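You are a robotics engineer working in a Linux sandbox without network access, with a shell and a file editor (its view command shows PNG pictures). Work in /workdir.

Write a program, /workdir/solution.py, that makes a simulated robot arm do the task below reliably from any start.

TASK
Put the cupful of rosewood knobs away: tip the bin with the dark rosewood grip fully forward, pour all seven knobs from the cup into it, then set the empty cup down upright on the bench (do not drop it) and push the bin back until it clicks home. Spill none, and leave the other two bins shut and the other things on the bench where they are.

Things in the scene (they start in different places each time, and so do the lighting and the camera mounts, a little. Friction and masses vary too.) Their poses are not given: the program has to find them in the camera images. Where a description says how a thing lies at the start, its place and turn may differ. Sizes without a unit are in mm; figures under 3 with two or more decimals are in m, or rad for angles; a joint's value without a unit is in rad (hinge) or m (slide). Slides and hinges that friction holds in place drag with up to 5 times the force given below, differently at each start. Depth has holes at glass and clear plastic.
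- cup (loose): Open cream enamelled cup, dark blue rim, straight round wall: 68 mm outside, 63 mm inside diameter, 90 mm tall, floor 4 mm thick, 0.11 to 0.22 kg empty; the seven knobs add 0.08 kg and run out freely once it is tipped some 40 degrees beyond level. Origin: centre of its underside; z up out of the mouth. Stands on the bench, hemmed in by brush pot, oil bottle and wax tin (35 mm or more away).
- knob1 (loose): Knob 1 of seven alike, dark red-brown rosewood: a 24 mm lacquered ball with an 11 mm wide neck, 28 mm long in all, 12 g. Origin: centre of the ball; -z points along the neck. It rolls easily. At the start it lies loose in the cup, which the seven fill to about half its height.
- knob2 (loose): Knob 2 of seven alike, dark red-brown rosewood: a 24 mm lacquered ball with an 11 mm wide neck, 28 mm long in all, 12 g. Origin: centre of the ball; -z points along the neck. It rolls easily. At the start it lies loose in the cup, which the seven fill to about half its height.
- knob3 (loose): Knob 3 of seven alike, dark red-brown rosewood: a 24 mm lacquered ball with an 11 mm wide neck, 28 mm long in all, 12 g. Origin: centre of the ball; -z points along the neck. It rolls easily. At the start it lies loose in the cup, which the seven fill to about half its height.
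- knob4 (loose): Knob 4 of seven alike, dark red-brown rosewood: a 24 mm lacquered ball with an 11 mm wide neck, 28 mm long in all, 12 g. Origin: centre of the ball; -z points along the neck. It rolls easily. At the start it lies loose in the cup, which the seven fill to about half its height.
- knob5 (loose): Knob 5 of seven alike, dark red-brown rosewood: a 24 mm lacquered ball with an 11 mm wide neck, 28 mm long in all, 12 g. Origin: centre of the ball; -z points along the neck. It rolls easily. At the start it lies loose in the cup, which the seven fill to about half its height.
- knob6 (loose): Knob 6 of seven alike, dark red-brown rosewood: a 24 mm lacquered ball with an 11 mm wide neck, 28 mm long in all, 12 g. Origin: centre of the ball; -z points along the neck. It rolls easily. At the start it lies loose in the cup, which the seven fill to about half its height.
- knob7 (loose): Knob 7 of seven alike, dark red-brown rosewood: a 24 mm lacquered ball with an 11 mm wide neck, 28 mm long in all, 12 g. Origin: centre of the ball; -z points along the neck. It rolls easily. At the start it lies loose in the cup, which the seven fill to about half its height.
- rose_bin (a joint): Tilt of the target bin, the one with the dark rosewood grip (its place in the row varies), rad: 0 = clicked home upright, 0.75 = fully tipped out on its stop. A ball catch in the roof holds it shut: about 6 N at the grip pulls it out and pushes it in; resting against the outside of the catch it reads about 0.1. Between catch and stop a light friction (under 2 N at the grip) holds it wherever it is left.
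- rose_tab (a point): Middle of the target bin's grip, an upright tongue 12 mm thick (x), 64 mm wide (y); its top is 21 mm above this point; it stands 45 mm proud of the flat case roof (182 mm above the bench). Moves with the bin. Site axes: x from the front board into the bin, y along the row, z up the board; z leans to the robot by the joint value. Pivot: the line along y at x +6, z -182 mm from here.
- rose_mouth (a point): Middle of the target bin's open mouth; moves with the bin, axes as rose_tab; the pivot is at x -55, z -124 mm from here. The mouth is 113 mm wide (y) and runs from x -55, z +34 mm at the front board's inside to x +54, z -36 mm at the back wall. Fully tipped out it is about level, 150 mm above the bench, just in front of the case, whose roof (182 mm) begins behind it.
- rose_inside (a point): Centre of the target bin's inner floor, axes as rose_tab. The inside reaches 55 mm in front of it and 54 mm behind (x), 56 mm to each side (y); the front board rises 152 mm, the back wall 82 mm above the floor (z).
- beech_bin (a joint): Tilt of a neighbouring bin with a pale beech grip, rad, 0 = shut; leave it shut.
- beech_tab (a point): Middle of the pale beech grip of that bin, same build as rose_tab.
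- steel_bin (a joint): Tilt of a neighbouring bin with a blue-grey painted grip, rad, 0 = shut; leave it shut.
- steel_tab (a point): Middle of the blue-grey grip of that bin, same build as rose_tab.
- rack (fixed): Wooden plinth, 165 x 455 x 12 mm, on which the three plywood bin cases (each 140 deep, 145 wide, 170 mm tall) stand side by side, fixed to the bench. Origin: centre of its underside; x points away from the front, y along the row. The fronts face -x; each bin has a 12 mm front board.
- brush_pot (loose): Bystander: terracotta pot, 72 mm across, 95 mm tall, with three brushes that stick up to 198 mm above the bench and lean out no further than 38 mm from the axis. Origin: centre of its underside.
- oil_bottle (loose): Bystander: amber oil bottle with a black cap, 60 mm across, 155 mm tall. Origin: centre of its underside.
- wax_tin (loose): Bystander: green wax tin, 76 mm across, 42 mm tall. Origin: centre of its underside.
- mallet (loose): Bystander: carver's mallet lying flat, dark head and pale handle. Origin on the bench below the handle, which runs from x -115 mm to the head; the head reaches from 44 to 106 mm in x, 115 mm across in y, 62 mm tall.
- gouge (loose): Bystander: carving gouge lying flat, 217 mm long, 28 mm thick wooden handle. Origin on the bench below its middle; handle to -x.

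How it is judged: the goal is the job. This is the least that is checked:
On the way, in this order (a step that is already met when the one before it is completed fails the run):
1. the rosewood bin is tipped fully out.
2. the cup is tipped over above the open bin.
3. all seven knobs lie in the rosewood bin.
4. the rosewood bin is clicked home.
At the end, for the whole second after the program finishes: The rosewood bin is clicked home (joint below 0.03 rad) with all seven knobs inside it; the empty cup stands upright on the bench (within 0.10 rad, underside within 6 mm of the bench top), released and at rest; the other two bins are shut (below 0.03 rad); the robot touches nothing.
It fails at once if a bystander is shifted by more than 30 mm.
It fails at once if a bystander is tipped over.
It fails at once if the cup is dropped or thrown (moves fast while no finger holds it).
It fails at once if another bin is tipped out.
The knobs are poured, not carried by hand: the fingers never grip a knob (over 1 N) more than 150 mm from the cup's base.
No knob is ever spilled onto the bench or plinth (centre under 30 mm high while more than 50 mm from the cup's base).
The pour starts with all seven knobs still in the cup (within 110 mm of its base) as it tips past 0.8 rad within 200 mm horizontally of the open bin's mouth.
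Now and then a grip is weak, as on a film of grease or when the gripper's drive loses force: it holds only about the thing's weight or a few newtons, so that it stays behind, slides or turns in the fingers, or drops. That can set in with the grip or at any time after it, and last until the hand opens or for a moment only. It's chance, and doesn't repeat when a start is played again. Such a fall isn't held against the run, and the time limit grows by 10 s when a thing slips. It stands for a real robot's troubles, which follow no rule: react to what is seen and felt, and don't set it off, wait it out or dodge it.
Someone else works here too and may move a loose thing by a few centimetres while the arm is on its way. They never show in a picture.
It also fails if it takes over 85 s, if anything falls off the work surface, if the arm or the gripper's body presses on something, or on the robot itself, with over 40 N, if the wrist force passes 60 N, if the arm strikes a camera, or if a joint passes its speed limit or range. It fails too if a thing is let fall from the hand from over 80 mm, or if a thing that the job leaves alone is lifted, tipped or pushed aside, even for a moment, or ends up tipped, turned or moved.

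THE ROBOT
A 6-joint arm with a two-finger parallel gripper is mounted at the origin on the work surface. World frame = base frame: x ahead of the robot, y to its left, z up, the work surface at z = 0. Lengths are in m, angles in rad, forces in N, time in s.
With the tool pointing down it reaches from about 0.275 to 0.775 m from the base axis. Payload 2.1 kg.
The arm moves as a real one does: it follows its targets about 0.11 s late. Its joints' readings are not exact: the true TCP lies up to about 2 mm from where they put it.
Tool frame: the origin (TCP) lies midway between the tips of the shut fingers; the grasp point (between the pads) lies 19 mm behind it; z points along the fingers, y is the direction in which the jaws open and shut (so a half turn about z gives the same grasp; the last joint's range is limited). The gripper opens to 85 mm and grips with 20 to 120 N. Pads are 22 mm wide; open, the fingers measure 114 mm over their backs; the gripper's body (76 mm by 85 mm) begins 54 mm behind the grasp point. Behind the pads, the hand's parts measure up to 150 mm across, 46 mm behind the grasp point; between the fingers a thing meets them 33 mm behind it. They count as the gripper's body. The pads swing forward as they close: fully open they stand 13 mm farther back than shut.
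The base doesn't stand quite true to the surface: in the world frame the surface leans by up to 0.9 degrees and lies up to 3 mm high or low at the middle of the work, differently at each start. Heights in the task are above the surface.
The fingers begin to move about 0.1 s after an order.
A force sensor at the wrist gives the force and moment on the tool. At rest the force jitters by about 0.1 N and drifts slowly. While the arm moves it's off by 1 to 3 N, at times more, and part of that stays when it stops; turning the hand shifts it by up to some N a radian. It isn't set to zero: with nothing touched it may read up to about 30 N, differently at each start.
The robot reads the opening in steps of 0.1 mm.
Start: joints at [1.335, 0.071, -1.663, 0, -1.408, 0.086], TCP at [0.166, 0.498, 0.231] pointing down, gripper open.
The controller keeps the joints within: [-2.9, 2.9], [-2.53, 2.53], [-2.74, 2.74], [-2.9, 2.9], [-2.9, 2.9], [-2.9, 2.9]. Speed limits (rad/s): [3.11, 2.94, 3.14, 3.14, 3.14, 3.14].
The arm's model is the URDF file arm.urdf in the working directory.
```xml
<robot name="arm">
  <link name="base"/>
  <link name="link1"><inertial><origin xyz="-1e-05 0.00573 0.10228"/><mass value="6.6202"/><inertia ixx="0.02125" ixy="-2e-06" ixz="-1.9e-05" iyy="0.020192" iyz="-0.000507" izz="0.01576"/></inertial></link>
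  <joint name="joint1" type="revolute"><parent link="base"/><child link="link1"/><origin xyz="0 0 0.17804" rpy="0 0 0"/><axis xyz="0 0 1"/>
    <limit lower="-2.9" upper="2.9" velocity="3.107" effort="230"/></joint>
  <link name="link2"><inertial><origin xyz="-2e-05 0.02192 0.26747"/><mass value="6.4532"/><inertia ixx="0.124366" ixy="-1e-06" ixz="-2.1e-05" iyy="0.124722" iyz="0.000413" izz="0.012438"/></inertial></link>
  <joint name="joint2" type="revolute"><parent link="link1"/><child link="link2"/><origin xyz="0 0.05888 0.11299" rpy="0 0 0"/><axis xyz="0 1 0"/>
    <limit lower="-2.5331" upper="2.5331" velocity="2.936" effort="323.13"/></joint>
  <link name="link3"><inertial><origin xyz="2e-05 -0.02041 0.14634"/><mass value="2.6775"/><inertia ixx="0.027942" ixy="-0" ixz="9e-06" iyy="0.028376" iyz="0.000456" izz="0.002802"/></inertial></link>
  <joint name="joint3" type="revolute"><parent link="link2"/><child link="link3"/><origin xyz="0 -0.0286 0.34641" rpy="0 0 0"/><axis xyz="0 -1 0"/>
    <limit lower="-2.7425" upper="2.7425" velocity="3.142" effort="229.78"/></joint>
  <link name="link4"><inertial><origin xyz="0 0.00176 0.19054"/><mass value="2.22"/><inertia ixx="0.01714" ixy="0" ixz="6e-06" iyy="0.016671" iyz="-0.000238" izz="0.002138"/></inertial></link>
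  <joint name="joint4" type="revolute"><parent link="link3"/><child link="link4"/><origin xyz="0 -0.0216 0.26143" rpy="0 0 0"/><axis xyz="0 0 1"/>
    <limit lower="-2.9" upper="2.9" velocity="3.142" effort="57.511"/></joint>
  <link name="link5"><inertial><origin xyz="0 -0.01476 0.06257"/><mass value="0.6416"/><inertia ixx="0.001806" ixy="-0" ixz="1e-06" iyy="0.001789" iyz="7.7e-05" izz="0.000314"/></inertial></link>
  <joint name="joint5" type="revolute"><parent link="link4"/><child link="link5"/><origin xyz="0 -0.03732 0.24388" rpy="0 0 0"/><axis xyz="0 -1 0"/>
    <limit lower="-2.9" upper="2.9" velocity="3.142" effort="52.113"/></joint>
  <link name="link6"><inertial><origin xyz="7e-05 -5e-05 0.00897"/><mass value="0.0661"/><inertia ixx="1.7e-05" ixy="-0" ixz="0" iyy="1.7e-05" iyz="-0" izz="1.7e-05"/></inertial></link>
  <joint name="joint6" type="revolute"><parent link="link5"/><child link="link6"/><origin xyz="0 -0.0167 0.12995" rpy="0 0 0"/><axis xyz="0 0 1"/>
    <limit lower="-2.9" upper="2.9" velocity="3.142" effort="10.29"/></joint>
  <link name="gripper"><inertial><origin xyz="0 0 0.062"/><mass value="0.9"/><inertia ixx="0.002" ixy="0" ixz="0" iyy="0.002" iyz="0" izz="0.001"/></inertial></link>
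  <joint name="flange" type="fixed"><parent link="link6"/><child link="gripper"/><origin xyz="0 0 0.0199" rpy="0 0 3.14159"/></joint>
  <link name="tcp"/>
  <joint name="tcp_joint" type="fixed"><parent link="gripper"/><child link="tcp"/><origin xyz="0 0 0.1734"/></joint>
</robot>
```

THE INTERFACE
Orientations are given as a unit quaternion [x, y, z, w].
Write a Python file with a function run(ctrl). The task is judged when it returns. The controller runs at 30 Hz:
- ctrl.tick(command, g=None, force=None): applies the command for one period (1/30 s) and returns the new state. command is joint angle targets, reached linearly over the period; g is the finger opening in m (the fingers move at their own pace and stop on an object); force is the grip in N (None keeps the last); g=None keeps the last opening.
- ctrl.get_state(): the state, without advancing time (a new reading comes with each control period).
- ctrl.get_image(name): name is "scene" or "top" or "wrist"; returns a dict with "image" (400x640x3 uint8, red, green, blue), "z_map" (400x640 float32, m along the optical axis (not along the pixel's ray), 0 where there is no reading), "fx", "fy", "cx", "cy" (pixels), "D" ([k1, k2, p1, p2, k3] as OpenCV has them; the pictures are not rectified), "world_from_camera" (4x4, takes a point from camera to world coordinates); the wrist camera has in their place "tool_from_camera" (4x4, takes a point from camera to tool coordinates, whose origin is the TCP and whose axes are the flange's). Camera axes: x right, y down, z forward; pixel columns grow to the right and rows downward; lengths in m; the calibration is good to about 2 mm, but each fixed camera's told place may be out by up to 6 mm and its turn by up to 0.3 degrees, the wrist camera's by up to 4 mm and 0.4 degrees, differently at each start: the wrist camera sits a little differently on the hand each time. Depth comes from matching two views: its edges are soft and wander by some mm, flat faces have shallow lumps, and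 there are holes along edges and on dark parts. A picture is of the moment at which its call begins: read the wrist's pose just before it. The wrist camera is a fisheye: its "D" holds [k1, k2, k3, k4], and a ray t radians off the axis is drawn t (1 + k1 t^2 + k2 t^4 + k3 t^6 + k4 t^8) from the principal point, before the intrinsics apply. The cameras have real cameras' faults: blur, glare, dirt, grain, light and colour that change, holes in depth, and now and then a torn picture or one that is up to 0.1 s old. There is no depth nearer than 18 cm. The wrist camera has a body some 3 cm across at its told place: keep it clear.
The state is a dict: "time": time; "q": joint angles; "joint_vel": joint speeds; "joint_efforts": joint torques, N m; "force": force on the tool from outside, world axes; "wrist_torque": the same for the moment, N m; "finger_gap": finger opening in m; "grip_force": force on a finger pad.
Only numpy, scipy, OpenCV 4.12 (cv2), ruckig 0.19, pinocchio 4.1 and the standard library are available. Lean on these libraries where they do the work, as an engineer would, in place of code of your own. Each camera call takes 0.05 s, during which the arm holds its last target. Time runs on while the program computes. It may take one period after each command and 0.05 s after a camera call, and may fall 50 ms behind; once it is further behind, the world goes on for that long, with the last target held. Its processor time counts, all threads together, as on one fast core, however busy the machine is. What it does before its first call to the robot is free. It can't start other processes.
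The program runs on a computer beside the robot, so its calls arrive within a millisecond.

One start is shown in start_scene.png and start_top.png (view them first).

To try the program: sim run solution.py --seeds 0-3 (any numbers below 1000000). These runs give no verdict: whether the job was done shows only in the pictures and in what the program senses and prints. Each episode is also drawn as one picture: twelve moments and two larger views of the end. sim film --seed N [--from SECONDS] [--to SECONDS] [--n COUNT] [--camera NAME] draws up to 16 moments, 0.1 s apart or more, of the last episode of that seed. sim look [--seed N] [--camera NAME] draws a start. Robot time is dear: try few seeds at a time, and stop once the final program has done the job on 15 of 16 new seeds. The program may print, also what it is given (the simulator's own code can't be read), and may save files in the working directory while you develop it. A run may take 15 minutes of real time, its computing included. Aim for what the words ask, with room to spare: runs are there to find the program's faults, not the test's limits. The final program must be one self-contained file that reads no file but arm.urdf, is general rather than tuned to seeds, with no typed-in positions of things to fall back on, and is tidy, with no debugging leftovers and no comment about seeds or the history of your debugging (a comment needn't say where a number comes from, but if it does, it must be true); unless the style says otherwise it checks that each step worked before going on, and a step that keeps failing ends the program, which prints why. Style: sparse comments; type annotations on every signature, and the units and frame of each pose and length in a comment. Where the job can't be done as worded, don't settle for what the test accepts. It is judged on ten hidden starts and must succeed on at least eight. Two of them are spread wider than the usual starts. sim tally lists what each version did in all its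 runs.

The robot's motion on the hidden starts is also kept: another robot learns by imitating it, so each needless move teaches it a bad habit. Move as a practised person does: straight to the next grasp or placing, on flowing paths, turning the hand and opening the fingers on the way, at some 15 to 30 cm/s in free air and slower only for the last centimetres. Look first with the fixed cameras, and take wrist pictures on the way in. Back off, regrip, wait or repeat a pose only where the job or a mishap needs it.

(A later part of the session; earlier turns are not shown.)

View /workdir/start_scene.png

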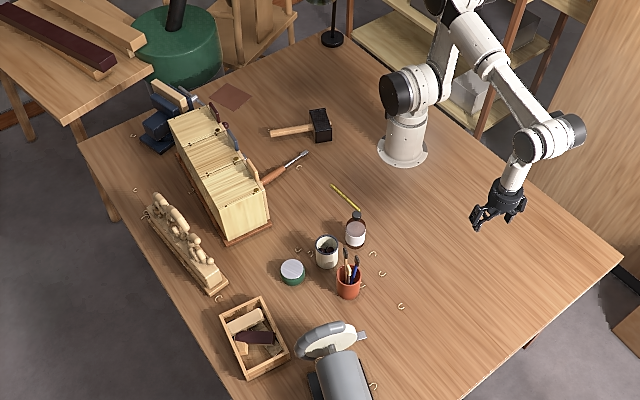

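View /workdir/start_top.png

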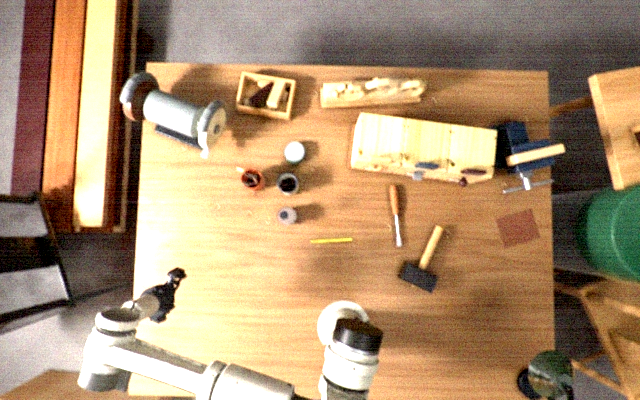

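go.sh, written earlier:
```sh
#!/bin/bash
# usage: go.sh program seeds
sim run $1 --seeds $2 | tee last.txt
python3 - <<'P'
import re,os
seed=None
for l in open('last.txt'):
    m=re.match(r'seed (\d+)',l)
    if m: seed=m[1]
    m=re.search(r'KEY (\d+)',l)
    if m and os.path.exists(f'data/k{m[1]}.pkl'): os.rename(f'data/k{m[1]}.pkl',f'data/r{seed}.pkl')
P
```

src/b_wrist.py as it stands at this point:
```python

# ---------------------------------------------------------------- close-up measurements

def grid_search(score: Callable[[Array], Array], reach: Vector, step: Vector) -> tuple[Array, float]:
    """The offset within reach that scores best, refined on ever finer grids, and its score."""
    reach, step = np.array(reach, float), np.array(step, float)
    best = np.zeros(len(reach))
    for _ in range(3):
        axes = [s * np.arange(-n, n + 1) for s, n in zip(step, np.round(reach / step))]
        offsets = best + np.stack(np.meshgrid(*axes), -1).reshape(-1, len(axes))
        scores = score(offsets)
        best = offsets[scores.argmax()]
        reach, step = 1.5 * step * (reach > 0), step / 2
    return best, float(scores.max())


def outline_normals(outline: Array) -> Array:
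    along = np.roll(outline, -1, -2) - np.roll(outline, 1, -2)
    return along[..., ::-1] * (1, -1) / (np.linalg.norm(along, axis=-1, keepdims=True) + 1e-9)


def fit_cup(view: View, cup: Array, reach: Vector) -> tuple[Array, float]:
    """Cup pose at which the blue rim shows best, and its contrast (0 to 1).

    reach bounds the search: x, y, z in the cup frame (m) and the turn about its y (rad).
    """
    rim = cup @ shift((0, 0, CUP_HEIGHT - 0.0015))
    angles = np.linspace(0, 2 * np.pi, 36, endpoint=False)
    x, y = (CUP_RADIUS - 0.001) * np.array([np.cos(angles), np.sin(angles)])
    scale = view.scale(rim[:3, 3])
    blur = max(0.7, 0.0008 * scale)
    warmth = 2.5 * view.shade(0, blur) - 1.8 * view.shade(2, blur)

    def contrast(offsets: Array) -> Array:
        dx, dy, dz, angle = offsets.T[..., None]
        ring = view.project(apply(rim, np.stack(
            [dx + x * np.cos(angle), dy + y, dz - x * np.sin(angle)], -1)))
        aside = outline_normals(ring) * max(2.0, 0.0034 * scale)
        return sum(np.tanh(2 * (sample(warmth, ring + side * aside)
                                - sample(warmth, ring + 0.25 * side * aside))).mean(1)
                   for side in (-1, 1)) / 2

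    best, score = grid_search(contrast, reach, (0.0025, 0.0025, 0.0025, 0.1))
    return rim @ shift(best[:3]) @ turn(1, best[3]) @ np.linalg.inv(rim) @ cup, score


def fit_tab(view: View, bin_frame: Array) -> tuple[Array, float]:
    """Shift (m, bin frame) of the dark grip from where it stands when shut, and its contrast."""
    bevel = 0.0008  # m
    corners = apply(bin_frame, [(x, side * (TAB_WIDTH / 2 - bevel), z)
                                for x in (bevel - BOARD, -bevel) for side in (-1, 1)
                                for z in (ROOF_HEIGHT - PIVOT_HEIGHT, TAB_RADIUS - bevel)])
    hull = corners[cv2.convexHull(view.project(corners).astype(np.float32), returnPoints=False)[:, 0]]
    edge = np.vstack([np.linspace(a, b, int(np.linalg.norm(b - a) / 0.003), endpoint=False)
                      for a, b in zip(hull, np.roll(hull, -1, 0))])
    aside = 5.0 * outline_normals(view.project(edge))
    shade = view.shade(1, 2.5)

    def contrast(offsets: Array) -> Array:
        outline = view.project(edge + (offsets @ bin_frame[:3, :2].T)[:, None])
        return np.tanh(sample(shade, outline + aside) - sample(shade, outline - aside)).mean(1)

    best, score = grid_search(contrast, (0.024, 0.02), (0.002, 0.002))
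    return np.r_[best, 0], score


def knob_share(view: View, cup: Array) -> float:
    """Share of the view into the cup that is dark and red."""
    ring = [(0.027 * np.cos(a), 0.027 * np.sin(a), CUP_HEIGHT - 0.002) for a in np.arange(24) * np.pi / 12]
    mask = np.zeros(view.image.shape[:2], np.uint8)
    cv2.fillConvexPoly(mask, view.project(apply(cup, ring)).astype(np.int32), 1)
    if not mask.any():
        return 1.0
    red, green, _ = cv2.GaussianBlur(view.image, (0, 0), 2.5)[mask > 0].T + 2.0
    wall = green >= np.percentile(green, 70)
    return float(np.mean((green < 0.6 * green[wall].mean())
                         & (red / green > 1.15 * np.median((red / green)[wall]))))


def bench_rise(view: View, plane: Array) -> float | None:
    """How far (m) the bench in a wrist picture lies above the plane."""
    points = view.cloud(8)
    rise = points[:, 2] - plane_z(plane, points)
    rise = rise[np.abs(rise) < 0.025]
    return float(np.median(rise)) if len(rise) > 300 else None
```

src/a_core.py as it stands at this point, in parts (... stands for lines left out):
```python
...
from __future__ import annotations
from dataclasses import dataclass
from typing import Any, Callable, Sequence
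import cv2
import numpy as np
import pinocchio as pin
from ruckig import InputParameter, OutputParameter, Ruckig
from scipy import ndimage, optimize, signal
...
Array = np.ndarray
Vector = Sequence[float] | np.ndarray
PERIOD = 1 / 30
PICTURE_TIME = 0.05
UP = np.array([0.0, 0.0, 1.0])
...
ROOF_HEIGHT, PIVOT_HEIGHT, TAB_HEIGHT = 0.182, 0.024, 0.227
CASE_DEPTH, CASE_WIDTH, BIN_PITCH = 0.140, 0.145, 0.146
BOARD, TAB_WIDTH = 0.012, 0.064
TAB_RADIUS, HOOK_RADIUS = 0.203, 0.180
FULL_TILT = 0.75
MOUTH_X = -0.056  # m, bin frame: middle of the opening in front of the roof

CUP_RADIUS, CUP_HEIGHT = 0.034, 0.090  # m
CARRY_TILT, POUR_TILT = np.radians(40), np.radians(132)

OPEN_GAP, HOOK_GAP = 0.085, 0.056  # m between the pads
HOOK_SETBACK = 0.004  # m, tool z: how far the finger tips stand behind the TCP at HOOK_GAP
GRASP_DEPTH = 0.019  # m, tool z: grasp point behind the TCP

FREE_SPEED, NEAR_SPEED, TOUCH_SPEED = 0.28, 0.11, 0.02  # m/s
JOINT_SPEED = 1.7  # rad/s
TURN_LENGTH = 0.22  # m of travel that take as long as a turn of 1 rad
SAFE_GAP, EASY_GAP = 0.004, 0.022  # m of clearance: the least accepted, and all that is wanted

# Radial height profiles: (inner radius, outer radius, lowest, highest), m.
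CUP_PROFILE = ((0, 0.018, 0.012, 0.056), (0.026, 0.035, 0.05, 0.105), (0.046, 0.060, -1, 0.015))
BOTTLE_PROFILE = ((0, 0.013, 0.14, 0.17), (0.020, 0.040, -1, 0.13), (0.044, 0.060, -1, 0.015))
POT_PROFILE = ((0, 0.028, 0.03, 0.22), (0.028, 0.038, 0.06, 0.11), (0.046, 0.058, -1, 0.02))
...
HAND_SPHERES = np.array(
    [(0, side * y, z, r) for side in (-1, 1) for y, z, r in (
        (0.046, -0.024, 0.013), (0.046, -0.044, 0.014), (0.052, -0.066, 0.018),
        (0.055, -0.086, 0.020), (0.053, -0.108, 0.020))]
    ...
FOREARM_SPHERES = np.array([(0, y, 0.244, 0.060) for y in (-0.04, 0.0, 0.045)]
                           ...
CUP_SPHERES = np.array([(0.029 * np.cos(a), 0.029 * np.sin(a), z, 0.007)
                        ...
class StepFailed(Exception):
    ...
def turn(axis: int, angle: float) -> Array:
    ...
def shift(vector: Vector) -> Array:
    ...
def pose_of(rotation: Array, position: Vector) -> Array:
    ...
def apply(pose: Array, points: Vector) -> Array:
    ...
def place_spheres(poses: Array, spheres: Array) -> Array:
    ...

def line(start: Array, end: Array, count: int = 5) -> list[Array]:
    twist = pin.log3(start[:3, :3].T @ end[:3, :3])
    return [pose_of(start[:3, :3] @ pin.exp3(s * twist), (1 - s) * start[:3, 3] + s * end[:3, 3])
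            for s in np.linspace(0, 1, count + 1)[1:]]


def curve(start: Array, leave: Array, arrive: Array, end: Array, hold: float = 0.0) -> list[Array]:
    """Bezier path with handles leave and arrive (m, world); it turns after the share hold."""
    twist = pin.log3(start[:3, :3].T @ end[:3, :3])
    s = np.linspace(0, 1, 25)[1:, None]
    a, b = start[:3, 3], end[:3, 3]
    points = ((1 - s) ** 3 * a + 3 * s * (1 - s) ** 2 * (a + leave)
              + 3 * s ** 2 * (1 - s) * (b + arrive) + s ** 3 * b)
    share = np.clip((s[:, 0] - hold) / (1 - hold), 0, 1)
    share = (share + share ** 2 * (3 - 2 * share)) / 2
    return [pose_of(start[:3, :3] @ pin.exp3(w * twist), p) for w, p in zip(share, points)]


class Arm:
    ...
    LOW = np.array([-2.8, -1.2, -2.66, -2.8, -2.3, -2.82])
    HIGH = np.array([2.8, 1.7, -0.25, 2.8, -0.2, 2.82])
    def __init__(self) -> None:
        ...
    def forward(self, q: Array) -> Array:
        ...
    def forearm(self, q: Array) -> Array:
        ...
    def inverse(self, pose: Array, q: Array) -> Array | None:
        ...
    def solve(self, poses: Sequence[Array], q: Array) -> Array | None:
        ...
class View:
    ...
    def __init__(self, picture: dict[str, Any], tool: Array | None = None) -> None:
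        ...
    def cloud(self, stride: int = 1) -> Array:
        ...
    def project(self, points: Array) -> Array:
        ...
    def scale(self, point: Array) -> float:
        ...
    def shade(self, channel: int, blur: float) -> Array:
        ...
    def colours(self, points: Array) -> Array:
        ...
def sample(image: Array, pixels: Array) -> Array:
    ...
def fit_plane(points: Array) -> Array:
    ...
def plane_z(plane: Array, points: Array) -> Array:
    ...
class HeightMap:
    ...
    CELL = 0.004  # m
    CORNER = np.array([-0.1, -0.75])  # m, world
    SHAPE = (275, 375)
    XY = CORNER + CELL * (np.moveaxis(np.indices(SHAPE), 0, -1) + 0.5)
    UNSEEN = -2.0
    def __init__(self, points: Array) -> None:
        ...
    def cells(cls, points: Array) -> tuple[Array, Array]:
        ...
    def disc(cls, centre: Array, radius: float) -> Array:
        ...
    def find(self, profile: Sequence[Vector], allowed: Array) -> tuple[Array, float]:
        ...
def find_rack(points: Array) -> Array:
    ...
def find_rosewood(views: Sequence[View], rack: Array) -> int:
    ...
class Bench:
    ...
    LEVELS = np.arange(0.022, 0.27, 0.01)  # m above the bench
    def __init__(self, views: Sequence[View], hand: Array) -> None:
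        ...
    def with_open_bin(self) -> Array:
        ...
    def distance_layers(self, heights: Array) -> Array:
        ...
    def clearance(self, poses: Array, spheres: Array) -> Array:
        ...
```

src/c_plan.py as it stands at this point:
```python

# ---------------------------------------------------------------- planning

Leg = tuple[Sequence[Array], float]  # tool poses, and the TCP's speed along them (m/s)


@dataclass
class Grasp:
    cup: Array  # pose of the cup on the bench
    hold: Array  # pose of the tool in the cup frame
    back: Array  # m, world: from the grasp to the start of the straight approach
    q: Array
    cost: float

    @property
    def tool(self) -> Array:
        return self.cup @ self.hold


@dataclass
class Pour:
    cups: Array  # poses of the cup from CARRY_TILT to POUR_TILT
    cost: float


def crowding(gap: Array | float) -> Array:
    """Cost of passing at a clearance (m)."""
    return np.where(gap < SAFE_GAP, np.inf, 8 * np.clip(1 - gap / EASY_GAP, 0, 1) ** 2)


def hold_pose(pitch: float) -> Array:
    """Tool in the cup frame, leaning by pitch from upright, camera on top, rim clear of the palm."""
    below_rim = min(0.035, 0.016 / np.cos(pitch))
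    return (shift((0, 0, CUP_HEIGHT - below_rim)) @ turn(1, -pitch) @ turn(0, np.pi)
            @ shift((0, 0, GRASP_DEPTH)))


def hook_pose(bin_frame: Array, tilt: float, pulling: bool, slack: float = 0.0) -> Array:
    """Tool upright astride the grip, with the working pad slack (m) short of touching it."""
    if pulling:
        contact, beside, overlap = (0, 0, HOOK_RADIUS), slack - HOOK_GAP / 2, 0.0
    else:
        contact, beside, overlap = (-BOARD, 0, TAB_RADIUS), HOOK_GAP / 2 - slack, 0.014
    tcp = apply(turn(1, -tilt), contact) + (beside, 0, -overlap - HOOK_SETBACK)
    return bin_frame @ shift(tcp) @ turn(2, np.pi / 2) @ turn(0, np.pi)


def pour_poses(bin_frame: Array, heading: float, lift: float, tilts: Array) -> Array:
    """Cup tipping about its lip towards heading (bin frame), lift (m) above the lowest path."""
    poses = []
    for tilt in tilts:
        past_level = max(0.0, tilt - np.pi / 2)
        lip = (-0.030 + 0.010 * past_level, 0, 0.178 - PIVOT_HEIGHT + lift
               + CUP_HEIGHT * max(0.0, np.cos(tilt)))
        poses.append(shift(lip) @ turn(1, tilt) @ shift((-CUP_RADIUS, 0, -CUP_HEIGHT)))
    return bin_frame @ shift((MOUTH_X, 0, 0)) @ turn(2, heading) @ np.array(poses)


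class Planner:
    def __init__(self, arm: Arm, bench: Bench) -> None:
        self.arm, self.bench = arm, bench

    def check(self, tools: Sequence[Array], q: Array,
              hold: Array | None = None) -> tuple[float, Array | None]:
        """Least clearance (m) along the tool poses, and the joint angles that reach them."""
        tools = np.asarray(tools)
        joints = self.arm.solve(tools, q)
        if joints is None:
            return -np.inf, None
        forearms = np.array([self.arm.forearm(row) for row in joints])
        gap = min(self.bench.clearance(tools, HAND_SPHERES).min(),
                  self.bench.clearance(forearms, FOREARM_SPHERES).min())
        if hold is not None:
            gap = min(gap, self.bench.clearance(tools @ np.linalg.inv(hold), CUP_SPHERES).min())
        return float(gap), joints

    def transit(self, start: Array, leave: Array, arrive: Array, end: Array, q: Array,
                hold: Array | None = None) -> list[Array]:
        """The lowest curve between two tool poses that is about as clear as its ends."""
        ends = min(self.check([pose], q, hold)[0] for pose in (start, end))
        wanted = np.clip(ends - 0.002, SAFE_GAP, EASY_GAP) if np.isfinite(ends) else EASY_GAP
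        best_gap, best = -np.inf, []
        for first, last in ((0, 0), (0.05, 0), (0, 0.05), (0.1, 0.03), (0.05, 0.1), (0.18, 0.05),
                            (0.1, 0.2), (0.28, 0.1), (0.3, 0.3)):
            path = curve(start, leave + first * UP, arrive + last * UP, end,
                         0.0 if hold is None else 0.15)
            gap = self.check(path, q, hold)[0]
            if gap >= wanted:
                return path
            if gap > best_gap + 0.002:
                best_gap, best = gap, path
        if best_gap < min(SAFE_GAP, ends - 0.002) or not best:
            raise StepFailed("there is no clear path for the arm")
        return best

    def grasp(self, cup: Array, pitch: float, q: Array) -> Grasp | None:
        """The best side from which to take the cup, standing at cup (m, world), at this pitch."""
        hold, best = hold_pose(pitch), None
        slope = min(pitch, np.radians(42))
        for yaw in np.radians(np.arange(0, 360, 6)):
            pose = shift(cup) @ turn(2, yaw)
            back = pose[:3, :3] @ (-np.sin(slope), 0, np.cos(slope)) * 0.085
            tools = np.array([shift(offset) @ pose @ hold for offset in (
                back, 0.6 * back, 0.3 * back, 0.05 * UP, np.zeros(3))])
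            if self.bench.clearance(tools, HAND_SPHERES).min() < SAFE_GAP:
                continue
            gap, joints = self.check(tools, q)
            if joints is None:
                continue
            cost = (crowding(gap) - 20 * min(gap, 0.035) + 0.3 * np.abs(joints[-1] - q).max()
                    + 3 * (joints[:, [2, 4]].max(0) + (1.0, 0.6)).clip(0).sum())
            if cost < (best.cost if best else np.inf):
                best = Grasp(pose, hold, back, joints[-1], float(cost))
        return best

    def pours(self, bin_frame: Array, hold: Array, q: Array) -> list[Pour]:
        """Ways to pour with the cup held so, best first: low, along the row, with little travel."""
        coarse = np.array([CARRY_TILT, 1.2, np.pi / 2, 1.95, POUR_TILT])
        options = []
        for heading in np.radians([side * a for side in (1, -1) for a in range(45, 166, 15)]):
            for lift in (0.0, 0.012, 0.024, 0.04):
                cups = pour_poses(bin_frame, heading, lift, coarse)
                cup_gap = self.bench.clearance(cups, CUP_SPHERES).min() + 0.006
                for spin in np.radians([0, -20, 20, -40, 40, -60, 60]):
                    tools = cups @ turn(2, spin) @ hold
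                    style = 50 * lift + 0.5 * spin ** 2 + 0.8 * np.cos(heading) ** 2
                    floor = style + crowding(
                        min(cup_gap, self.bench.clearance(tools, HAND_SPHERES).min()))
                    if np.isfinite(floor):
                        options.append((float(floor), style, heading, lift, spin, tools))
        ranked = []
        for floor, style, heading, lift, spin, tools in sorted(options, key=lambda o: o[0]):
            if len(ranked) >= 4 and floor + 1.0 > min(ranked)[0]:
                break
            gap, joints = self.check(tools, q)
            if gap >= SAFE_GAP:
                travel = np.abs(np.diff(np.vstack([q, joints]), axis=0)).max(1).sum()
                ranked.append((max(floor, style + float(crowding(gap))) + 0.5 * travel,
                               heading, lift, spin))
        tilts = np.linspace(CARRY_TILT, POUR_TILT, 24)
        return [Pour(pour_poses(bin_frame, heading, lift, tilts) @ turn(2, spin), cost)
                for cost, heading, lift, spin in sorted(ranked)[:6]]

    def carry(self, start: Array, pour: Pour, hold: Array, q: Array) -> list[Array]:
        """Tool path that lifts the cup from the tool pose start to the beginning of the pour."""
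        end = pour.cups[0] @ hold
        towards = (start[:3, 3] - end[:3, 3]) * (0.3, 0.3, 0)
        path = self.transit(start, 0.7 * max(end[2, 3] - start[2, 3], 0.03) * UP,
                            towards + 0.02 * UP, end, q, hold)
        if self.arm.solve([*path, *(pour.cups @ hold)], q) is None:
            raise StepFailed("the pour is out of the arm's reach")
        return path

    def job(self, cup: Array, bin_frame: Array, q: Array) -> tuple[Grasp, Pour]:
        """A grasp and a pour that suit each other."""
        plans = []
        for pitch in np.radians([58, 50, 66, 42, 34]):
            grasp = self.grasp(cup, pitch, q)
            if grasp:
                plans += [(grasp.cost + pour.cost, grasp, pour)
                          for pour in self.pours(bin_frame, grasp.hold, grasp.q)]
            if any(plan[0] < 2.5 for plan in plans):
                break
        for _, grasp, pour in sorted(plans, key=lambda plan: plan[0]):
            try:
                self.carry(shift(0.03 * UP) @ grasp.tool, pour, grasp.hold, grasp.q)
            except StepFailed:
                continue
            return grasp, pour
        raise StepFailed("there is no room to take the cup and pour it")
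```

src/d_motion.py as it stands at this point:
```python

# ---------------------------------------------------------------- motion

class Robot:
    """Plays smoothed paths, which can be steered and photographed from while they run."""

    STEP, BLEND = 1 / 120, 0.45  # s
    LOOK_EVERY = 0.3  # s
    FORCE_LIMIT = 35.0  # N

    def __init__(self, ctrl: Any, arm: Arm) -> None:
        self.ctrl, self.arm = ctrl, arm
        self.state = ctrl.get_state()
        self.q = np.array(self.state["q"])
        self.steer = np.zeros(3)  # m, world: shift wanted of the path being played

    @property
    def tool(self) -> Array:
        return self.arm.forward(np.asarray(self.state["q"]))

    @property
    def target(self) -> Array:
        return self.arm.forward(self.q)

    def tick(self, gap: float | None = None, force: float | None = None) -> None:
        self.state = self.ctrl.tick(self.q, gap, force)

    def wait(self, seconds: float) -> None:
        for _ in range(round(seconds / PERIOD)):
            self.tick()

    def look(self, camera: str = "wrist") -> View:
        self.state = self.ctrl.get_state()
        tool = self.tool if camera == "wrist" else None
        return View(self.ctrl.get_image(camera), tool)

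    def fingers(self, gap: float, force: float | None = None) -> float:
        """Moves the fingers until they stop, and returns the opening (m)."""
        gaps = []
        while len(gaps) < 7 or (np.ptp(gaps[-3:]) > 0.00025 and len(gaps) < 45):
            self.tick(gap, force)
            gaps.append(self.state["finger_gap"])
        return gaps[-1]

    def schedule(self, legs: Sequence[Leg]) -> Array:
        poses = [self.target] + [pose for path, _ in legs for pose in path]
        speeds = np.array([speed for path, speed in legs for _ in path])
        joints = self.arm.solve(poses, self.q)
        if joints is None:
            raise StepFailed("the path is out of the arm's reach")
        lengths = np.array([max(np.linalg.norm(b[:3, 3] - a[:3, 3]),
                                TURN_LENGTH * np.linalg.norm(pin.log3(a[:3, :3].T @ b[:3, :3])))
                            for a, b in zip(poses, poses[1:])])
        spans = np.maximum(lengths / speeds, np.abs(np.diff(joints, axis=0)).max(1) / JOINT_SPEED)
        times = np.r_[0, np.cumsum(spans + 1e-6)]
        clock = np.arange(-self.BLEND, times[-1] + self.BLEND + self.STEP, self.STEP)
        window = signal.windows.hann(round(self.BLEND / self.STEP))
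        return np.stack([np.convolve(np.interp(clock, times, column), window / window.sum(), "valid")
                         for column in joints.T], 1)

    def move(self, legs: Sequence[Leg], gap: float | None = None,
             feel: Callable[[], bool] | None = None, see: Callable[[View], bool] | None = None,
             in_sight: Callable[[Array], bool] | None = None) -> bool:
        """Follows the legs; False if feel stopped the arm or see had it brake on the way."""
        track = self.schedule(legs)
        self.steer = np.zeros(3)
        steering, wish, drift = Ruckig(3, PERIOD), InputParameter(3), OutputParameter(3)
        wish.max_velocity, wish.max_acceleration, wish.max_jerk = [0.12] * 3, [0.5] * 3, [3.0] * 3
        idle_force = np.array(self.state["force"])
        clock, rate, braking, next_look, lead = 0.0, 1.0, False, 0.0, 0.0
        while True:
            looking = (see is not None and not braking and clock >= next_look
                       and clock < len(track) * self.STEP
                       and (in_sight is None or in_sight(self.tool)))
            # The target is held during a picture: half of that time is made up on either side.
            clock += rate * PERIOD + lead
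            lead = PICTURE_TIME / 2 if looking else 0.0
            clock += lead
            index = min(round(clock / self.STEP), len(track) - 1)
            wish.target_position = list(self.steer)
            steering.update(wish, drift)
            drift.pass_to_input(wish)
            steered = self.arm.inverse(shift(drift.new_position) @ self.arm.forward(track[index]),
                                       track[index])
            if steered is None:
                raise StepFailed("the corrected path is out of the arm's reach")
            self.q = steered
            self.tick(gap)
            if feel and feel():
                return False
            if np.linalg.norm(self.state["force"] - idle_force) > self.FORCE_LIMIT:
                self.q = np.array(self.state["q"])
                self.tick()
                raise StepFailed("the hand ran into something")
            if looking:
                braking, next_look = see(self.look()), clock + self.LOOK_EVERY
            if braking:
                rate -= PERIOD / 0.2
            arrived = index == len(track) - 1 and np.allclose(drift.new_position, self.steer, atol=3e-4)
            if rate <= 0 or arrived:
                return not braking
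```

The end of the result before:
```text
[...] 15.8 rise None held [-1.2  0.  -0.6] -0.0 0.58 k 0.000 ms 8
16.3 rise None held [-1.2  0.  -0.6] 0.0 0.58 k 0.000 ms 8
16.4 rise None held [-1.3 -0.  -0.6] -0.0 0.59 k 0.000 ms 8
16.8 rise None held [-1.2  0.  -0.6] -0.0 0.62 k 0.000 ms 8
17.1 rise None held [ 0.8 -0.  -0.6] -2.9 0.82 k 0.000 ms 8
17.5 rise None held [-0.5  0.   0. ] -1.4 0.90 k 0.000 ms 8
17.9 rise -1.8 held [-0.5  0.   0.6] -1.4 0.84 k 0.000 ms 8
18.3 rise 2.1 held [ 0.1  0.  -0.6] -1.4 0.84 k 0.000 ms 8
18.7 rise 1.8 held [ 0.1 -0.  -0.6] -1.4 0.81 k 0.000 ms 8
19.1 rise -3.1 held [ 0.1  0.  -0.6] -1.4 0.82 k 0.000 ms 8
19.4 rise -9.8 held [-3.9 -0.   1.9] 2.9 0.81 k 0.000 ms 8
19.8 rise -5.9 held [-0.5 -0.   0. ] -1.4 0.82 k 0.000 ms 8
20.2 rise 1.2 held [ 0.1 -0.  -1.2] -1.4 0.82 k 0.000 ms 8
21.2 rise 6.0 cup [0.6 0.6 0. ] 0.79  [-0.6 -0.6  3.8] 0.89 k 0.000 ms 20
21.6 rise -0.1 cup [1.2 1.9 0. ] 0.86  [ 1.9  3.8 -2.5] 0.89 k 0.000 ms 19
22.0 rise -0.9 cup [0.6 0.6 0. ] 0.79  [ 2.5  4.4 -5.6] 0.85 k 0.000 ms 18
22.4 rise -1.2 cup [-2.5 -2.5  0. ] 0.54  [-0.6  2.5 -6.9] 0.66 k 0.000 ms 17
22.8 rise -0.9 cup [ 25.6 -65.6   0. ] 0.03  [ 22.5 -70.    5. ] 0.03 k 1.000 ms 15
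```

```bash
cd /workdir; python3 - <<'E'
s=open('src/b_wrist.py').read()
s=s.replace("np.linspace(a, b, int(np.linalg.norm(b - a) / 0.003), endpoint=False)","np.linspace(a, b, 12, endpoint=False)")
s=s.replace('"""Shift (m, bin frame) of the dark grip from where it stands when shut, and its contrast."""','"""Shift (m, in bin_frame) of the dark grip from its place on that frame\'s z, and its contrast."""')
s=s.replace("def knob_share",'''def bin_tilt(view: View, bin_frame: Array) -> float:
    fits = [(fit_tab(view, bin_frame @ turn(1, -tilt)), tilt) for tilt in np.linspace(0, FULL_TILT, 7)]
    (offset, score), tilt = max(fits, key=lambda fit: fit[0][1])
    if score < TAB_CONTRAST:
        raise StepFailed("the rosewood grip is not in view")
    return float(tilt - offset[0] / HOOK_RADIUS)


def rim_pixels(view: View, cup: Array, radius: float) -> Array:
    return view.project(apply(cup, [(radius * np.cos(a), radius * np.sin(a), CUP_HEIGHT)
                                    for a in np.arange(24) * np.pi / 12]))


def knob_share''')
s=s.replace("    ring = [(0.027 * np.cos(a), 0.027 * np.sin(a), CUP_HEIGHT - 0.002) for a in np.arange(24) * np.pi / 12]\n","").replace("view.project(apply(cup, ring)).astype","rim_pixels(view, cup, 0.027).astype")
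open('src/b_wrist.py','w').write(s)
s=open('src/a_core.py').read()
s=s.replace("HOOK_SETBACK = 0.004  # m, tool z: how far the finger tips stand behind the TCP at HOOK_GAP","OPEN_SETBACK, HOOK_SETBACK = 0.013, 0.004  # m, tool z: finger tips behind the TCP at those gaps")
s=s.replace("\nFREE_SPEED,","GRIP_FORCE, FIRM_FORCE = 45.0, 90.0  # N\nRIM_CONTRAST, TAB_CONTRAST = 0.42, 0.25  # least scores at which a fit is believed\nTRIES = 3\n\nFREE_SPEED,").replace("0.28, 0.11, 0.02 ","0.28, 0.11, 0.025 ")
open('src/a_core.py','w').write(s)
s=open('src/c_plan.py').read()
a=s.index("def hook_pose");b=s.index("def pour_poses")
s=s[:a]+'''def astride(bin_frame: Array, tilt: float, contact: Vector, lean: float, tcp: Vector) -> Array:
    """Tool astride the grip: contact (m) in the tilted bin frame, tcp (m) from it along the hand."""
    return (bin_frame @ turn(1, -tilt) @ shift(contact) @ turn(1, tilt - lean) @ shift(tcp)
            @ turn(2, np.pi / 2) @ turn(0, np.pi))


def pull_pose(bin_frame: Array, tilt: float) -> Array:
    """The far finger's tip hooks the grip; an upright hand keeps the wrist away from the base."""
    return astride(bin_frame, tilt, (0, 0, HOOK_RADIUS), 0.0, (-HOOK_GAP / 2, 0, -HOOK_SETBACK))


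def push_pose(bin_frame: Array, tilt: float) -> Array:
    """The near pad meets the grip's top edge, leaning and rising so that it cannot wedge."""
    overlap = 0.012 * (1 + tilt)
    return astride(bin_frame, tilt, (-BOARD, 0, TAB_RADIUS), 0.42 * max(tilt, 0.0),
                   (OPEN_GAP / 2, 0, -OPEN_SETBACK - overlap))


'''+s[b:]
s=s.replace('''    def job(self''','''    def stand(self, cup: Array, hold: Array, q: Array) -> Array:
        """Tool pose that stands the held cup at the pose cup, turned if the hand needs room."""
        yaws = np.radians([0, *(side * a for a in range(12, 100, 12) for side in (1, -1))])
        tools = [cup @ turn(2, yaw) @ hold for yaw in yaws]
        costs = [crowding(self.check([tool], q)[0] + 0.002) + 6 * abs(yaw)
                 for tool, yaw in zip(tools, yaws)]
        if not np.isfinite(min(costs)):
            raise StepFailed("there is no room to set the cup down")
        return tools[int(np.argmin(costs))]

    def job(self''')
open('src/c_plan.py','w').write(s)
s=open('src/d_motion.py').read()
s=s.replace("    LOOK_EVERY = 0.3  # s\n","").replace("1 / 120, 0.45","1 / 120, 0.4")
s=s.replace("in_sight: Callable[[Array], bool] | None = None) -> bool:","every: float = 0.25, in_sight: Callable[[Array], bool] | None = None) -> bool:").replace("self.LOOK_EVERY","every")
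s=s.replace("""            if braking:
                rate""","""            braking |= self.gripping and not self.holds()
            if braking:
                rate""")
s=s.replace("        self.steer = np.zeros(3)  # m","        self.gripping = False\n        self.steer = np.zeros(3)  # m")
s=s.replace("    def tick(self","""    def holds(self) -> bool:
        return bool(abs(self.state["finger_gap"] - 2 * CUP_RADIUS) < 0.009)

    def tick(self""")
s=s.replace("""def fingers(self, gap: float, force: float | None = None) -> float:
        \"\"\"Moves the fingers until they stop, and returns the opening (m).\"\"\"""","""def fingers(self, gap: float, force: float | None = None) -> None:
        \"\"\"Moves the fingers towards an opening (m) until they stop.\"\"\"""").replace("        return gaps[-1]\n","        self.gripping = gap == 0 and self.holds()\n")
s=s.replace("False if feel stopped the arm or see had it brake on the way.","False if feel stopped the arm, or see or a lost hold had it brake.")
open('src/d_motion.py','w').write(s)
E
cat > src/e_job.py <<'E'

# ---------------------------------------------------------------- the job

class Job:
    def __init__(self, ctrl: Any) -> None:
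        arm = Arm()
        self.robot = robot = Robot(ctrl, arm)
        self.parked = robot.tool
        self.bench = Bench([robot.look("top"), robot.look("top")], self.parked[:3, 3])
        self.planner = Planner(arm, self.bench)
        self.cup = self.bench.cup  # m, world: where the cup stands
        self.grasp: Grasp | None = None
        self.pour: Pour | None = None
        self.hold = np.eye(4)  # pose of the tool in the cup frame
        self.seen = np.eye(4)  # pose of the held cup in the tool frame, as the wrist camera has it
        self.way_out: list[Leg] = []
        self.empty = False

    @property
    def bin(self) -> Array:
        return shift(self.bench.error) @ self.bench.bin

    def route(self, goal: Array, back: Array, speed: float = NEAR_SPEED) -> list[Leg]:
        """Out of the last place, across, and straight in to goal from back (m, world) away."""
        legs, self.way_out = self.way_out, []
        start = legs[-1][0][-1] if legs else self.robot.target
        entry = shift(back) @ goal
        handle = min(0.09, 0.35 * np.linalg.norm(entry[:3, 3] - start[:3, 3]))
        leave = start[:3, 3] - legs[-1][0][-2][:3, 3] if legs else UP
        across = self.planner.transit(start, 0.7 * handle * leave / np.linalg.norm(leave),
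                                      handle * back / np.linalg.norm(back), entry, self.robot.q)
        return [*legs, (across, FREE_SPEED), (line(entry, goal), speed)]

    def arc(self, pose_at: Callable[[Array, float], Array], first: float, last: float) -> list[Array]:
        return [pose_at(self.bin, tilt) for tilt in np.linspace(first, last, 13)[1:]]

    def stop_feeler(self, pose_at: Callable[[Array, float], Array], stop: float,
                    extra: float) -> Callable[[], bool]:
        """True once the pad meets extra N more than the hinge's drag, near the tilt stop."""
        robot, drags = self.robot, [0.0]
        tilts = np.arange(-0.1, 0.9, 0.005)
        places = np.array([pose_at(self.bin, tilt)[:3, 3] for tilt in tilts])

        def feel() -> bool:
            off_arc = np.linalg.norm(places + robot.steer - robot.tool[:3, 3], axis=1)
            tilt, load = tilts[off_arc.argmin()], 2 * robot.state["grip_force"]
            if off_arc.min() < 0.01 and 0.25 < tilt < 0.6:
                drags.append(load)
            return bool(abs(tilt - stop) < 0.045 and load > np.median(drags) + extra)

        return feel

    def leave_grip(self, away: float) -> None:
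        """Notes the way out: away (m, bin frame x) from the grip and up."""
        start = self.robot.target
        free = shift(away * self.bin[:3, 0] + 0.012 * UP) @ start
        self.way_out = [(line(start, free), NEAR_SPEED), (line(free, shift(0.035 * UP) @ free), 0.18)]

    def rise_and_read_tilt(self) -> float:
        legs, self.way_out = self.way_out, []
        self.robot.move(legs)
        return bin_tilt(self.robot.look(), self.bin)

    def open_bin(self) -> None:
        robot, tilt = self.robot, 0.0
        rises: list[float] = []
        offsets: list[Array] = []

        def in_sight(tool: Array) -> bool:
            away = tool[:3, 3] - hook[:3, 3]
            return bool(away[2] > 0.012 and np.linalg.norm(away) < 0.25)

        def see(view: View) -> bool:
            rise = bench_rise(view, self.bench.plane)
            if rise is not None:
                rises.append(rise)
                robot.steer[2] = np.median(rises)
            if np.linalg.norm(view.tool[:2, 3] - hook[:2, 3]) < 0.03:
                offset, score = fit_tab(view, shift(robot.steer * UP) @ self.bin)
                print('tab', np.round(offset*1e3,1), round(score,2), np.round(np.array(rises)*1e3,1))  #DBG
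                if score > TAB_CONTRAST:
                    offsets.append(self.bin[:2, :3] @ offset)
                    robot.steer[:2] = offsets[-1]
            return False

        for attempt in range(TRIES):
            hook = pull_pose(self.bin, tilt - 0.11)
            loose, near_stop = min(tilt + 0.06, 0.68), max(tilt - 0.05, 0.69)
            stopped = not robot.move(
                [*self.route(hook, 0.055 * UP), (self.arc(pull_pose, tilt - 0.11, loose), 0.06),
                 (self.arc(pull_pose, loose, near_stop), 0.13),
                 (self.arc(pull_pose, near_stop, FULL_TILT + 0.05), TOUCH_SPEED)],
                HOOK_GAP, self.stop_feeler(pull_pose, FULL_TILT, 5.0),
                see if attempt == 0 else None, 0.16, in_sight)
            self.bench.error = self.bench.error + robot.steer
            self.cup = self.bench.cup + self.bench.error
            self.leave_grip(0.012)
            print('open', stopped, robot.state['time'], np.round(1e3*(robot.tool-pull_pose(self.bin,.75))[:3,3]@self.bin[:3,:3],1))  #DBG
            if stopped:
                return
            tilt = self.rise_and_read_tilt()
            if tilt > FULL_TILT - 0.015:
                return
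        raise StepFailed("the rosewood bin does not tip out to its stop")

    def close_bin(self) -> None:
        tilt = FULL_TILT
        for _ in range(TRIES):
            start, at_catch = push_pose(self.bin, tilt + 0.09), min(tilt, 0.09)
            stopped = not self.robot.move(
                [*self.route(start, -0.055 * start[:3, 2]),
                 (self.arc(push_pose, tilt + 0.09, at_catch), 0.12),
                 (self.arc(push_pose, at_catch, -0.05), TOUCH_SPEED)],
                OPEN_GAP, self.stop_feeler(push_pose, 0.0, 11.0))
            print('close', stopped, self.robot.state['time'], np.round(1e3*(self.robot.tool-push_pose(self.bin,0))[:3,3]@self.bin[:3,:3],1))  #DBG
            self.leave_grip(-0.015)
            tilt = self.rise_and_read_tilt()
            print('tilt', round(tilt,3))  #DBG
            if tilt < (0.025 if stopped else 0.012):
                return
        raise StepFailed("the rosewood bin does not click home")

    def still_suits(self, cup: Array) -> bool:
        """Whether the planned grasp keeps its room with the cup at cup (m, world)."""
        if self.grasp is None:
            return False
        tools = np.array([shift(s * self.grasp.back) @ self.grasp.tool for s in (1, 0.5, 0)])
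        before, after = (self.planner.check(shift(offset) @ tools, self.grasp.q)[0]
                         for offset in (np.zeros(3), cup - self.grasp.cup[:3, 3]))
        return after >= np.clip(before - 0.003, SAFE_GAP, 0.010)

    def reach_cup(self) -> bool:
        """Brings the open fingers round the cup; False if it has to be approached anew."""
        robot = self.robot
        if self.still_suits(self.cup):
            self.grasp.cup[:3, 3] = self.cup
        else:
            self.grasp, self.pour = self.planner.job(self.cup, self.bin, robot.q)
            print('plan pitch', np.degrees(np.arccos(-self.grasp.hold[2,2])).round(), 'yaw', np.degrees(np.arctan2(self.grasp.cup[1,0],self.grasp.cup[0,0])).round(), 'costs', round(self.grasp.cost,1), round(self.pour.cost,1))  #DBG
        grasp = self.grasp
        sightings: list[Array] = []

        def distance(tool: Array) -> float:
            return float(np.linalg.norm(tool[:3, 3] - grasp.tool[:3, 3] - robot.steer))

        def see(view: View) -> bool:
            cup, score = fit_cup(view, shift(self.cup), (0.07, 0.07, 0, 0))
            print('  cup', round(distance(view.tool),3), np.round(1e3*(cup-grasp.cup)[:2,3],1), round(score,2))  #DBG
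            if score < RIM_CONTRAST:
                return distance(view.tool) < 0.1
            sightings.append(cup[:3, 3])
            jump = np.linalg.norm(sightings[-1] - self.cup)
            if distance(view.tool) < 0.11:
                self.cup = sightings[-1]
                if jump > 0.01:
                    return True
            elif len(sightings) > 1 and np.linalg.norm(sightings[-1] - sightings[-2]) < 0.005:
                self.cup = sightings[-1]
            if not self.still_suits(self.cup):
                return True
            robot.steer = self.cup - grasp.cup[:3, 3]
            return False

        away = np.linalg.inv(grasp.tool) @ robot.target
        if np.linalg.norm(away[:3, 3]) < 0.09 and abs(away[1, 3]) < 0.005 and away[1, 1] > 0.99:
            legs, self.way_out = [(line(robot.target, grasp.tool), NEAR_SPEED)], []
        else:
            legs = self.route(grasp.tool, grasp.back)
        arrived = robot.move(legs, OPEN_GAP, see=see, every=0.2,
                             in_sight=lambda tool: distance(tool) < 0.28)
        if arrived and sightings:
            return True
        self.find_cup()
        return False

    def find_cup(self) -> None:
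        """Looks for the standing cup, with the wrist camera and then with the fixed ones."""
        robot = self.robot
        robot.wait(0.15)
        cup, score = fit_cup(robot.look(), shift(self.cup), (0.09, 0.09, 0, 0))
        print('find_cup', score, cup[:3,3])  #DBG
        if score > RIM_CONTRAST:
            self.cup = cup[:3, 3]
            return
        raise StepFailed("the cup is not in view")

    def take_cup(self) -> None:
        robot = self.robot
        for _ in range(2 * TRIES):
            if not self.reach_cup():
                continue
            robot.fingers(0.0, GRIP_FORCE)
            view = robot.look()
            self.hold = self.grasp.hold
            cup, score = fit_cup(view, view.tool @ np.linalg.inv(self.hold), (0.012, 0.007, 0.01, 0))
            self.seen = np.linalg.inv(view.tool) @ cup
            print('grip', robot.state['time'], robot.state['finger_gap'], round(robot.state['grip_force'],1), np.round(1e3*(self.hold@self.seen)[:3,3],1), round(score,2))  #DBG
            if robot.gripping and score > RIM_CONTRAST:
                return
            robot.fingers(OPEN_GAP)
            self.find_cup()
        raise StepFailed("the cup cannot be gripped")

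    def slipped(self, view: View) -> bool:
        """Whether the cup has moved in the fingers; if so, the hold is brought up to date."""
        expected = view.tool @ self.seen
        cup, score = fit_cup(view, expected, (0.01, 0, 0.01, 0.2))
        if score < RIM_CONTRAST:
            cup, score = fit_cup(view, expected, (0.035, 0, 0.035, 1.0))
        moved = rim_pixels(view, cup, CUP_RADIUS) - rim_pixels(view, expected, CUP_RADIUS)
        slip = np.linalg.norm(moved, axis=1).mean() / view.scale(apply(cup, CUP_HEIGHT * UP))
        self.dbg = getattr(self,'dbg',[]) + [(round(slip*1e3,1), round(score,2))]  #DBG
        if score < 0.7 * RIM_CONTRAST or slip < 0.004:
            return False
        print('SLIP', self.robot.state['time'], slip, score, np.round(pin.log6(np.linalg.inv(expected)@cup).vector,3), self.robot.state['grip_force'])  #DBG
        self.hold = self.hold @ self.seen @ np.linalg.inv(cup) @ view.tool
        self.seen = np.linalg.inv(view.tool) @ cup
        self.robot.squeeze = FIRM_FORCE
        return True

    def pour_out(self) -> None:
        """Carries the cup over and empties it, breaking off if it slips."""
        robot = self.robot
        start = robot.target
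        lifted = shift(0.025 * UP) @ start
        tipping = list(self.pour.cups @ self.hold)
        legs = [(line(start, lifted), 0.09),
                (self.planner.carry(lifted, self.pour, self.hold, robot.q), FREE_SPEED),
                (tipping[1:9], 0.21), (tipping[9:], 0.12)]
        if not robot.move(legs, see=self.slipped, every=0.35,
                          in_sight=lambda tool: tool[2, 3] > start[2, 3] + 0.007):
            return
        for _ in range(8):
            view = robot.look()
            if self.slipped(view) or not robot.holds():
                return
            print('share', round(robot.state['time'],1), round(knob_share(view, view.tool @ self.seen),3))  #DBG
            if knob_share(view, view.tool @ self.seen) < 0.015:
                self.empty = True
                return
            robot.wait(0.15)

    def bring_back(self) -> bool:
        """Rights the cup over the bin and lowers it on to its place; False if it slips on the way."""
        robot, cups = self.robot, self.pour.cups
        start, legs = robot.target, []
        cup = start @ np.linalg.inv(self.hold)
        over_bin = np.linalg.norm(apply(cup, CUP_HEIGHT * UP) - apply(cups[12], CUP_HEIGHT * UP)) < 0.08
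        righting = [pose @ self.hold for pose in cups[::-1] if pose[2, 2] > cup[2, 2] + 0.02]
        if over_bin and righting:
            start, legs = righting[-1], [(righting, FREE_SPEED)]
        goal = self.planner.stand(self.grasp.cup, self.hold, robot.q)
        near, above = shift(0.008 * UP) @ goal, shift(0.03 * UP) @ goal
        way = above[:3, 3] - start[:3, 3]
        if np.linalg.norm(way[:2]) > 0.01 or way[2] < 0:
            legs.append((self.planner.transit(start, way * (0.3, 0.3, 0), -0.7 * min(way[2], 0) * UP,
                                              above, robot.q, self.hold, (0.0, 0.85)), FREE_SPEED))
            start = above
        if start[2, 3] > near[2, 3]:
            legs.append((line(start, near), NEAR_SPEED))
            start = near
        legs.append((line(start, shift(-0.01 * UP) @ goal), TOUCH_SPEED))
        loads: list[float] = []

        def landed() -> bool:
            if robot.tool[2, 3] > goal[2, 3] + 0.025:
                return False
            loads.append(robot.state["force"][2])
            return bool(loads[-1] > np.median(loads[:8]) + 4.5)

        finished = robot.move(legs, feel=landed, see=self.slipped, every=0.45,
                              in_sight=lambda tool: tool[2, 3] > goal[2, 3] + 0.02)
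        print('down', finished, landed(), robot.state['time'], np.round(1e3*(robot.tool-goal)[:3,3],1), 'maxslip', max(d[0] for d in self.dbg), 'minscore', min(d[1] for d in self.dbg))  #DBG
        return finished or landed()

    def put_down(self) -> None:
        robot = self.robot
        self.grasp.cup[:3, 3] = self.cup
        for _ in range(3 * TRIES):
            if not robot.holds() or self.bring_back():
                break
        else:
            raise StepFailed("the cup keeps slipping in the fingers")
        robot.q = np.array(robot.state["q"])
        robot.fingers(OPEN_GAP)
        view = robot.look()
        cup, score = fit_cup(view, self.grasp.cup, (0.02, 0.02, 0, 0))
        print('released', np.round(1e3*(cup-self.grasp.cup)[:2,3],1), round(score,2), round(knob_share(view, cup),3))  #DBG
        if score > RIM_CONTRAST:
            self.cup = cup[:3, 3]
            self.empty = knob_share(view, cup) < 0.015
            self.way_out = [(line(robot.target, shift(self.grasp.back) @ robot.target), 0.16)]
        else:
            self.find_cup()

    def do(self) -> None:
        self.open_bin()
        for _ in range(TRIES + 1):
            self.take_cup()
            self.pour_out()
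            self.put_down()
            if self.empty:
                self.close_bin()
                return
        raise StepFailed("the cup could not be emptied")


def run(ctrl: Any) -> None:
    try:
        Job(ctrl).do()
        print("Done: the cup is empty and standing, and the bin is shut.")
    except StepFailed as reason:
        print(f"Stopped: {reason}.")
E
python3 - <<'E'
s=open('src/c_plan.py').read()
s=s.replace("hold: Array | None = None) -> list[Array]:","hold: Array | None = None, turning: Vector = (0.0, 1.0)) -> list[Array]:").replace("end,\n                         0.0 if hold is None else 0.15)","end, turning)").replace("towards + 0.02 * UP, end, q, hold)","towards + 0.02 * UP, end, q, hold, (0.15, 1.0))")
open('src/c_plan.py','w').write(s)
s=open('src/a_core.py').read()
s=s.replace("end: Array, hold: float = 0.0)","end: Array, turning: Vector)").replace("it turns after the share hold.","turning: the shares of it that turn.").replace("np.clip((s[:, 0] - hold) / (1 - hold), 0, 1)","np.interp(s[:, 0], turning, (0, 1))")
open('src/a_core.py','w').write(s)
s=open('src/d_motion.py').read()
s=s.replace("""    def tick(self, gap: float | None = None, force: float | None = None) -> None:
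        self.state = self.ctrl.tick(self.q, gap, force)""","""    def tick(self, gap: float | None = None) -> None:
        self.state = self.ctrl.tick(self.q, gap, self.squeeze)""").replace("gap: float, force: float | None = None","gap: float").replace("self.tick(gap, force)","self.tick(gap)").replace("        self.gripping = False\n","        self.gripping = False\n        self.squeeze = GRIP_FORCE\n")
open('src/d_motion.py','w').write(s)
E
sed -i 's/robot.fingers(0.0, GRIP_FORCE)/robot.fingers(0.0)/' src/e_job.py
cat > build.sh <<'E'
cat src/a_core.py src/b_wrist.py src/c_plan.py src/d_motion.py src/e_job.py > core.py
cat core.py src/rec.py > dev.py
grep -v '#DBG' core.py > solution.py
E
sh build.sh; ./go.sh dev.py 0-2
```

```text
seed 0: ran (9.47 s, 0.21 s of it while the program computed)
  peaks (forces smoothed over 0.04 s; joint_speed as a share of its limit): {'wrist_N': 10.61, 'joint_speed': 0.31}
  printed:
    tab [-3.  -3.5  0. ] 0.38 [-0.9 -0.6 -3.3  0. ]
    tab [-3.5  1.   0. ] 0.32 [-0.9 -0.6 -3.3  0.  -8.2]
    open True 5.6917 [-1.2 -0.  -1.5]
    plan pitch 58.0 yaw 114.0 costs -0.2 2.2
      cup 0.264 [-12.5   4.4] 0.22
      cup 0.189 [ -2.5 -13.7] 0.33
      cup 0.113 [ -0.6 -14.4] 0.37
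      cup 0.065 [ -0.6 -13.7] 0.33
    find_cup 0.27619361877441406 [0.43379259 0.29871124 0.00569042]
    Stopped: the cup is not in view.
    KEY 32224 T 8.12
seed 1: ran (24.49 s, 0.28 s of it while the program computed)
  peaks (forces smoothed over 0.04 s; joint_speed as a share of its limit): {'wrist_N': 23.76, 'joint_speed': 0.47}
  printed:
    tab [ -1.5 -11.    0. ] 0.57 [3.3 3.6 3.9 4.2]
    tab [ -1. -18.   0.] 0.45 [ 3.3  3.6  3.9  4.2 -0.6]
    tab [ -1.  -10.5   0. ] 0.59 [ 3.3  3.6  3.9  4.2 -0.6  4.1]
    open True 5.0583 [ 1.2 -0.   0.9]
    plan pitch 58.0 yaw 150.0 costs 0.2 1.4
      cup 0.266 [-3.7 -4.4] 0.57
      cup 0.203 [-0.6 -6.2] 0.81
      cup 0.138 [1.3 0.6] 0.73
      cup 0.078 [ 3.8 -7.5] 0.76
      cup 0.047 [ 3.1 -7.5] 0.41
    find_cup 0.7080036401748657 [0.37844788 0.26157862 0.00249132]
      cup 0.022 [0. 0.] 0.7
      cup 0.018 [0. 0.] 0.71
      cup 0.0 [0. 0.] 0.66
    grip 8.7083 0.06663999999999999 48.9 [ 5.   3.8 -5. ] 0.82
    SLIP 13.6417 0.004269646336083606 0.6688550710678101 [ 0.003  0.     0.002 -0.    -0.1   -0.   ] 49.8028368037194
    down False True 17.2417 [ 0.3 -0.1  3.6] maxslip 4.3 minscore 0.52
    released [-8.3  1.9] 0.78 0.0
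    close True 22.2917 [ 3.1 -0.   0.2]
    tilt 0.014
    Done: the cup is empty and standing, and the bin is shut.
    KEY 40096 T 23.09
seed 2: ran (29.13 s, 0.52 s of it while the program computed)
  peaks (forces smoothed over 0.04 s; joint_speed as a share of its limit): {'wrist_N': 23.95, 'joint_speed': 0.52}
  printed:
    tab [  5. -10.   0.] 0.38 [ -1.5  -1.6  -3.1 -11.8]
    tab [-6. -6.  0.] 0.4 [ -1.5  -1.6  -3.1 -11.8  -5.6]
    open True 5.1 [0.8 0.1 0.4]
    plan pitch 58.0 yaw 156.0 costs 1.8 2.5
      cup 0.233 [-42.5   1.2] 0.02
      cup 0.234 [-10.  40.] 0.02
      cup 0.248 [-65.6 -60. ] 0.03
      cup 0.251 [-4.4 -2.5] 0.16
      cup 0.222 [-1.2 -3.1] 0.62
      cup 0.187 [0.  4.4] 0.62
      cup 0.142 [ 2.5 -3.7] 0.67
      cup 0.076 [ 2.5 -2.5] 0.73
      cup 0.048 [ 2.5 -3.1] 0.73
      cup 0.018 [ 1.9 -3.1] 0.51
      cup 0.001 [ 1.9 -3.1] 0.69
    grip 8.6 0.06762 50.1 [ 4.4  0.6 -4.4] 0.74
    share 13.5 0.0
    SLIP 15.6167 0.00410629123573521 0.7223219871520996 [ 0.003 -0.     0.001  0.    -0.1    0.   ] 55.67358277738094
    down False False 15.8667 [   1.8 -122.9  183.3] maxslip 4.1 minscore 0.63
    down False True 17.4833 [0.1 0.1 1.9] maxslip 4.1 minscore 0.63
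    released [-3.7  1. ] 0.76 0.0
    close True 22.5667 [ 0.3 -0.1 -0.2]
    tilt 0.031
    close True 24.75 [ 0.3 -0.2 -0.8]
    tilt 0.031
    close True 26.9333 [ 0.3 -0.2 -0.8]
    tilt 0.031
    Stopped: the rosewood bin does not click home.
    KEY 67936 T 27.73
seed 0 drawn, picture: /workdir/pics/film_13_0.png
seed 1 drawn, picture: /workdir/pics/film_13_1.png
seed 2 drawn, picture: /workdir/pics/film_13_2.png
3 run
```

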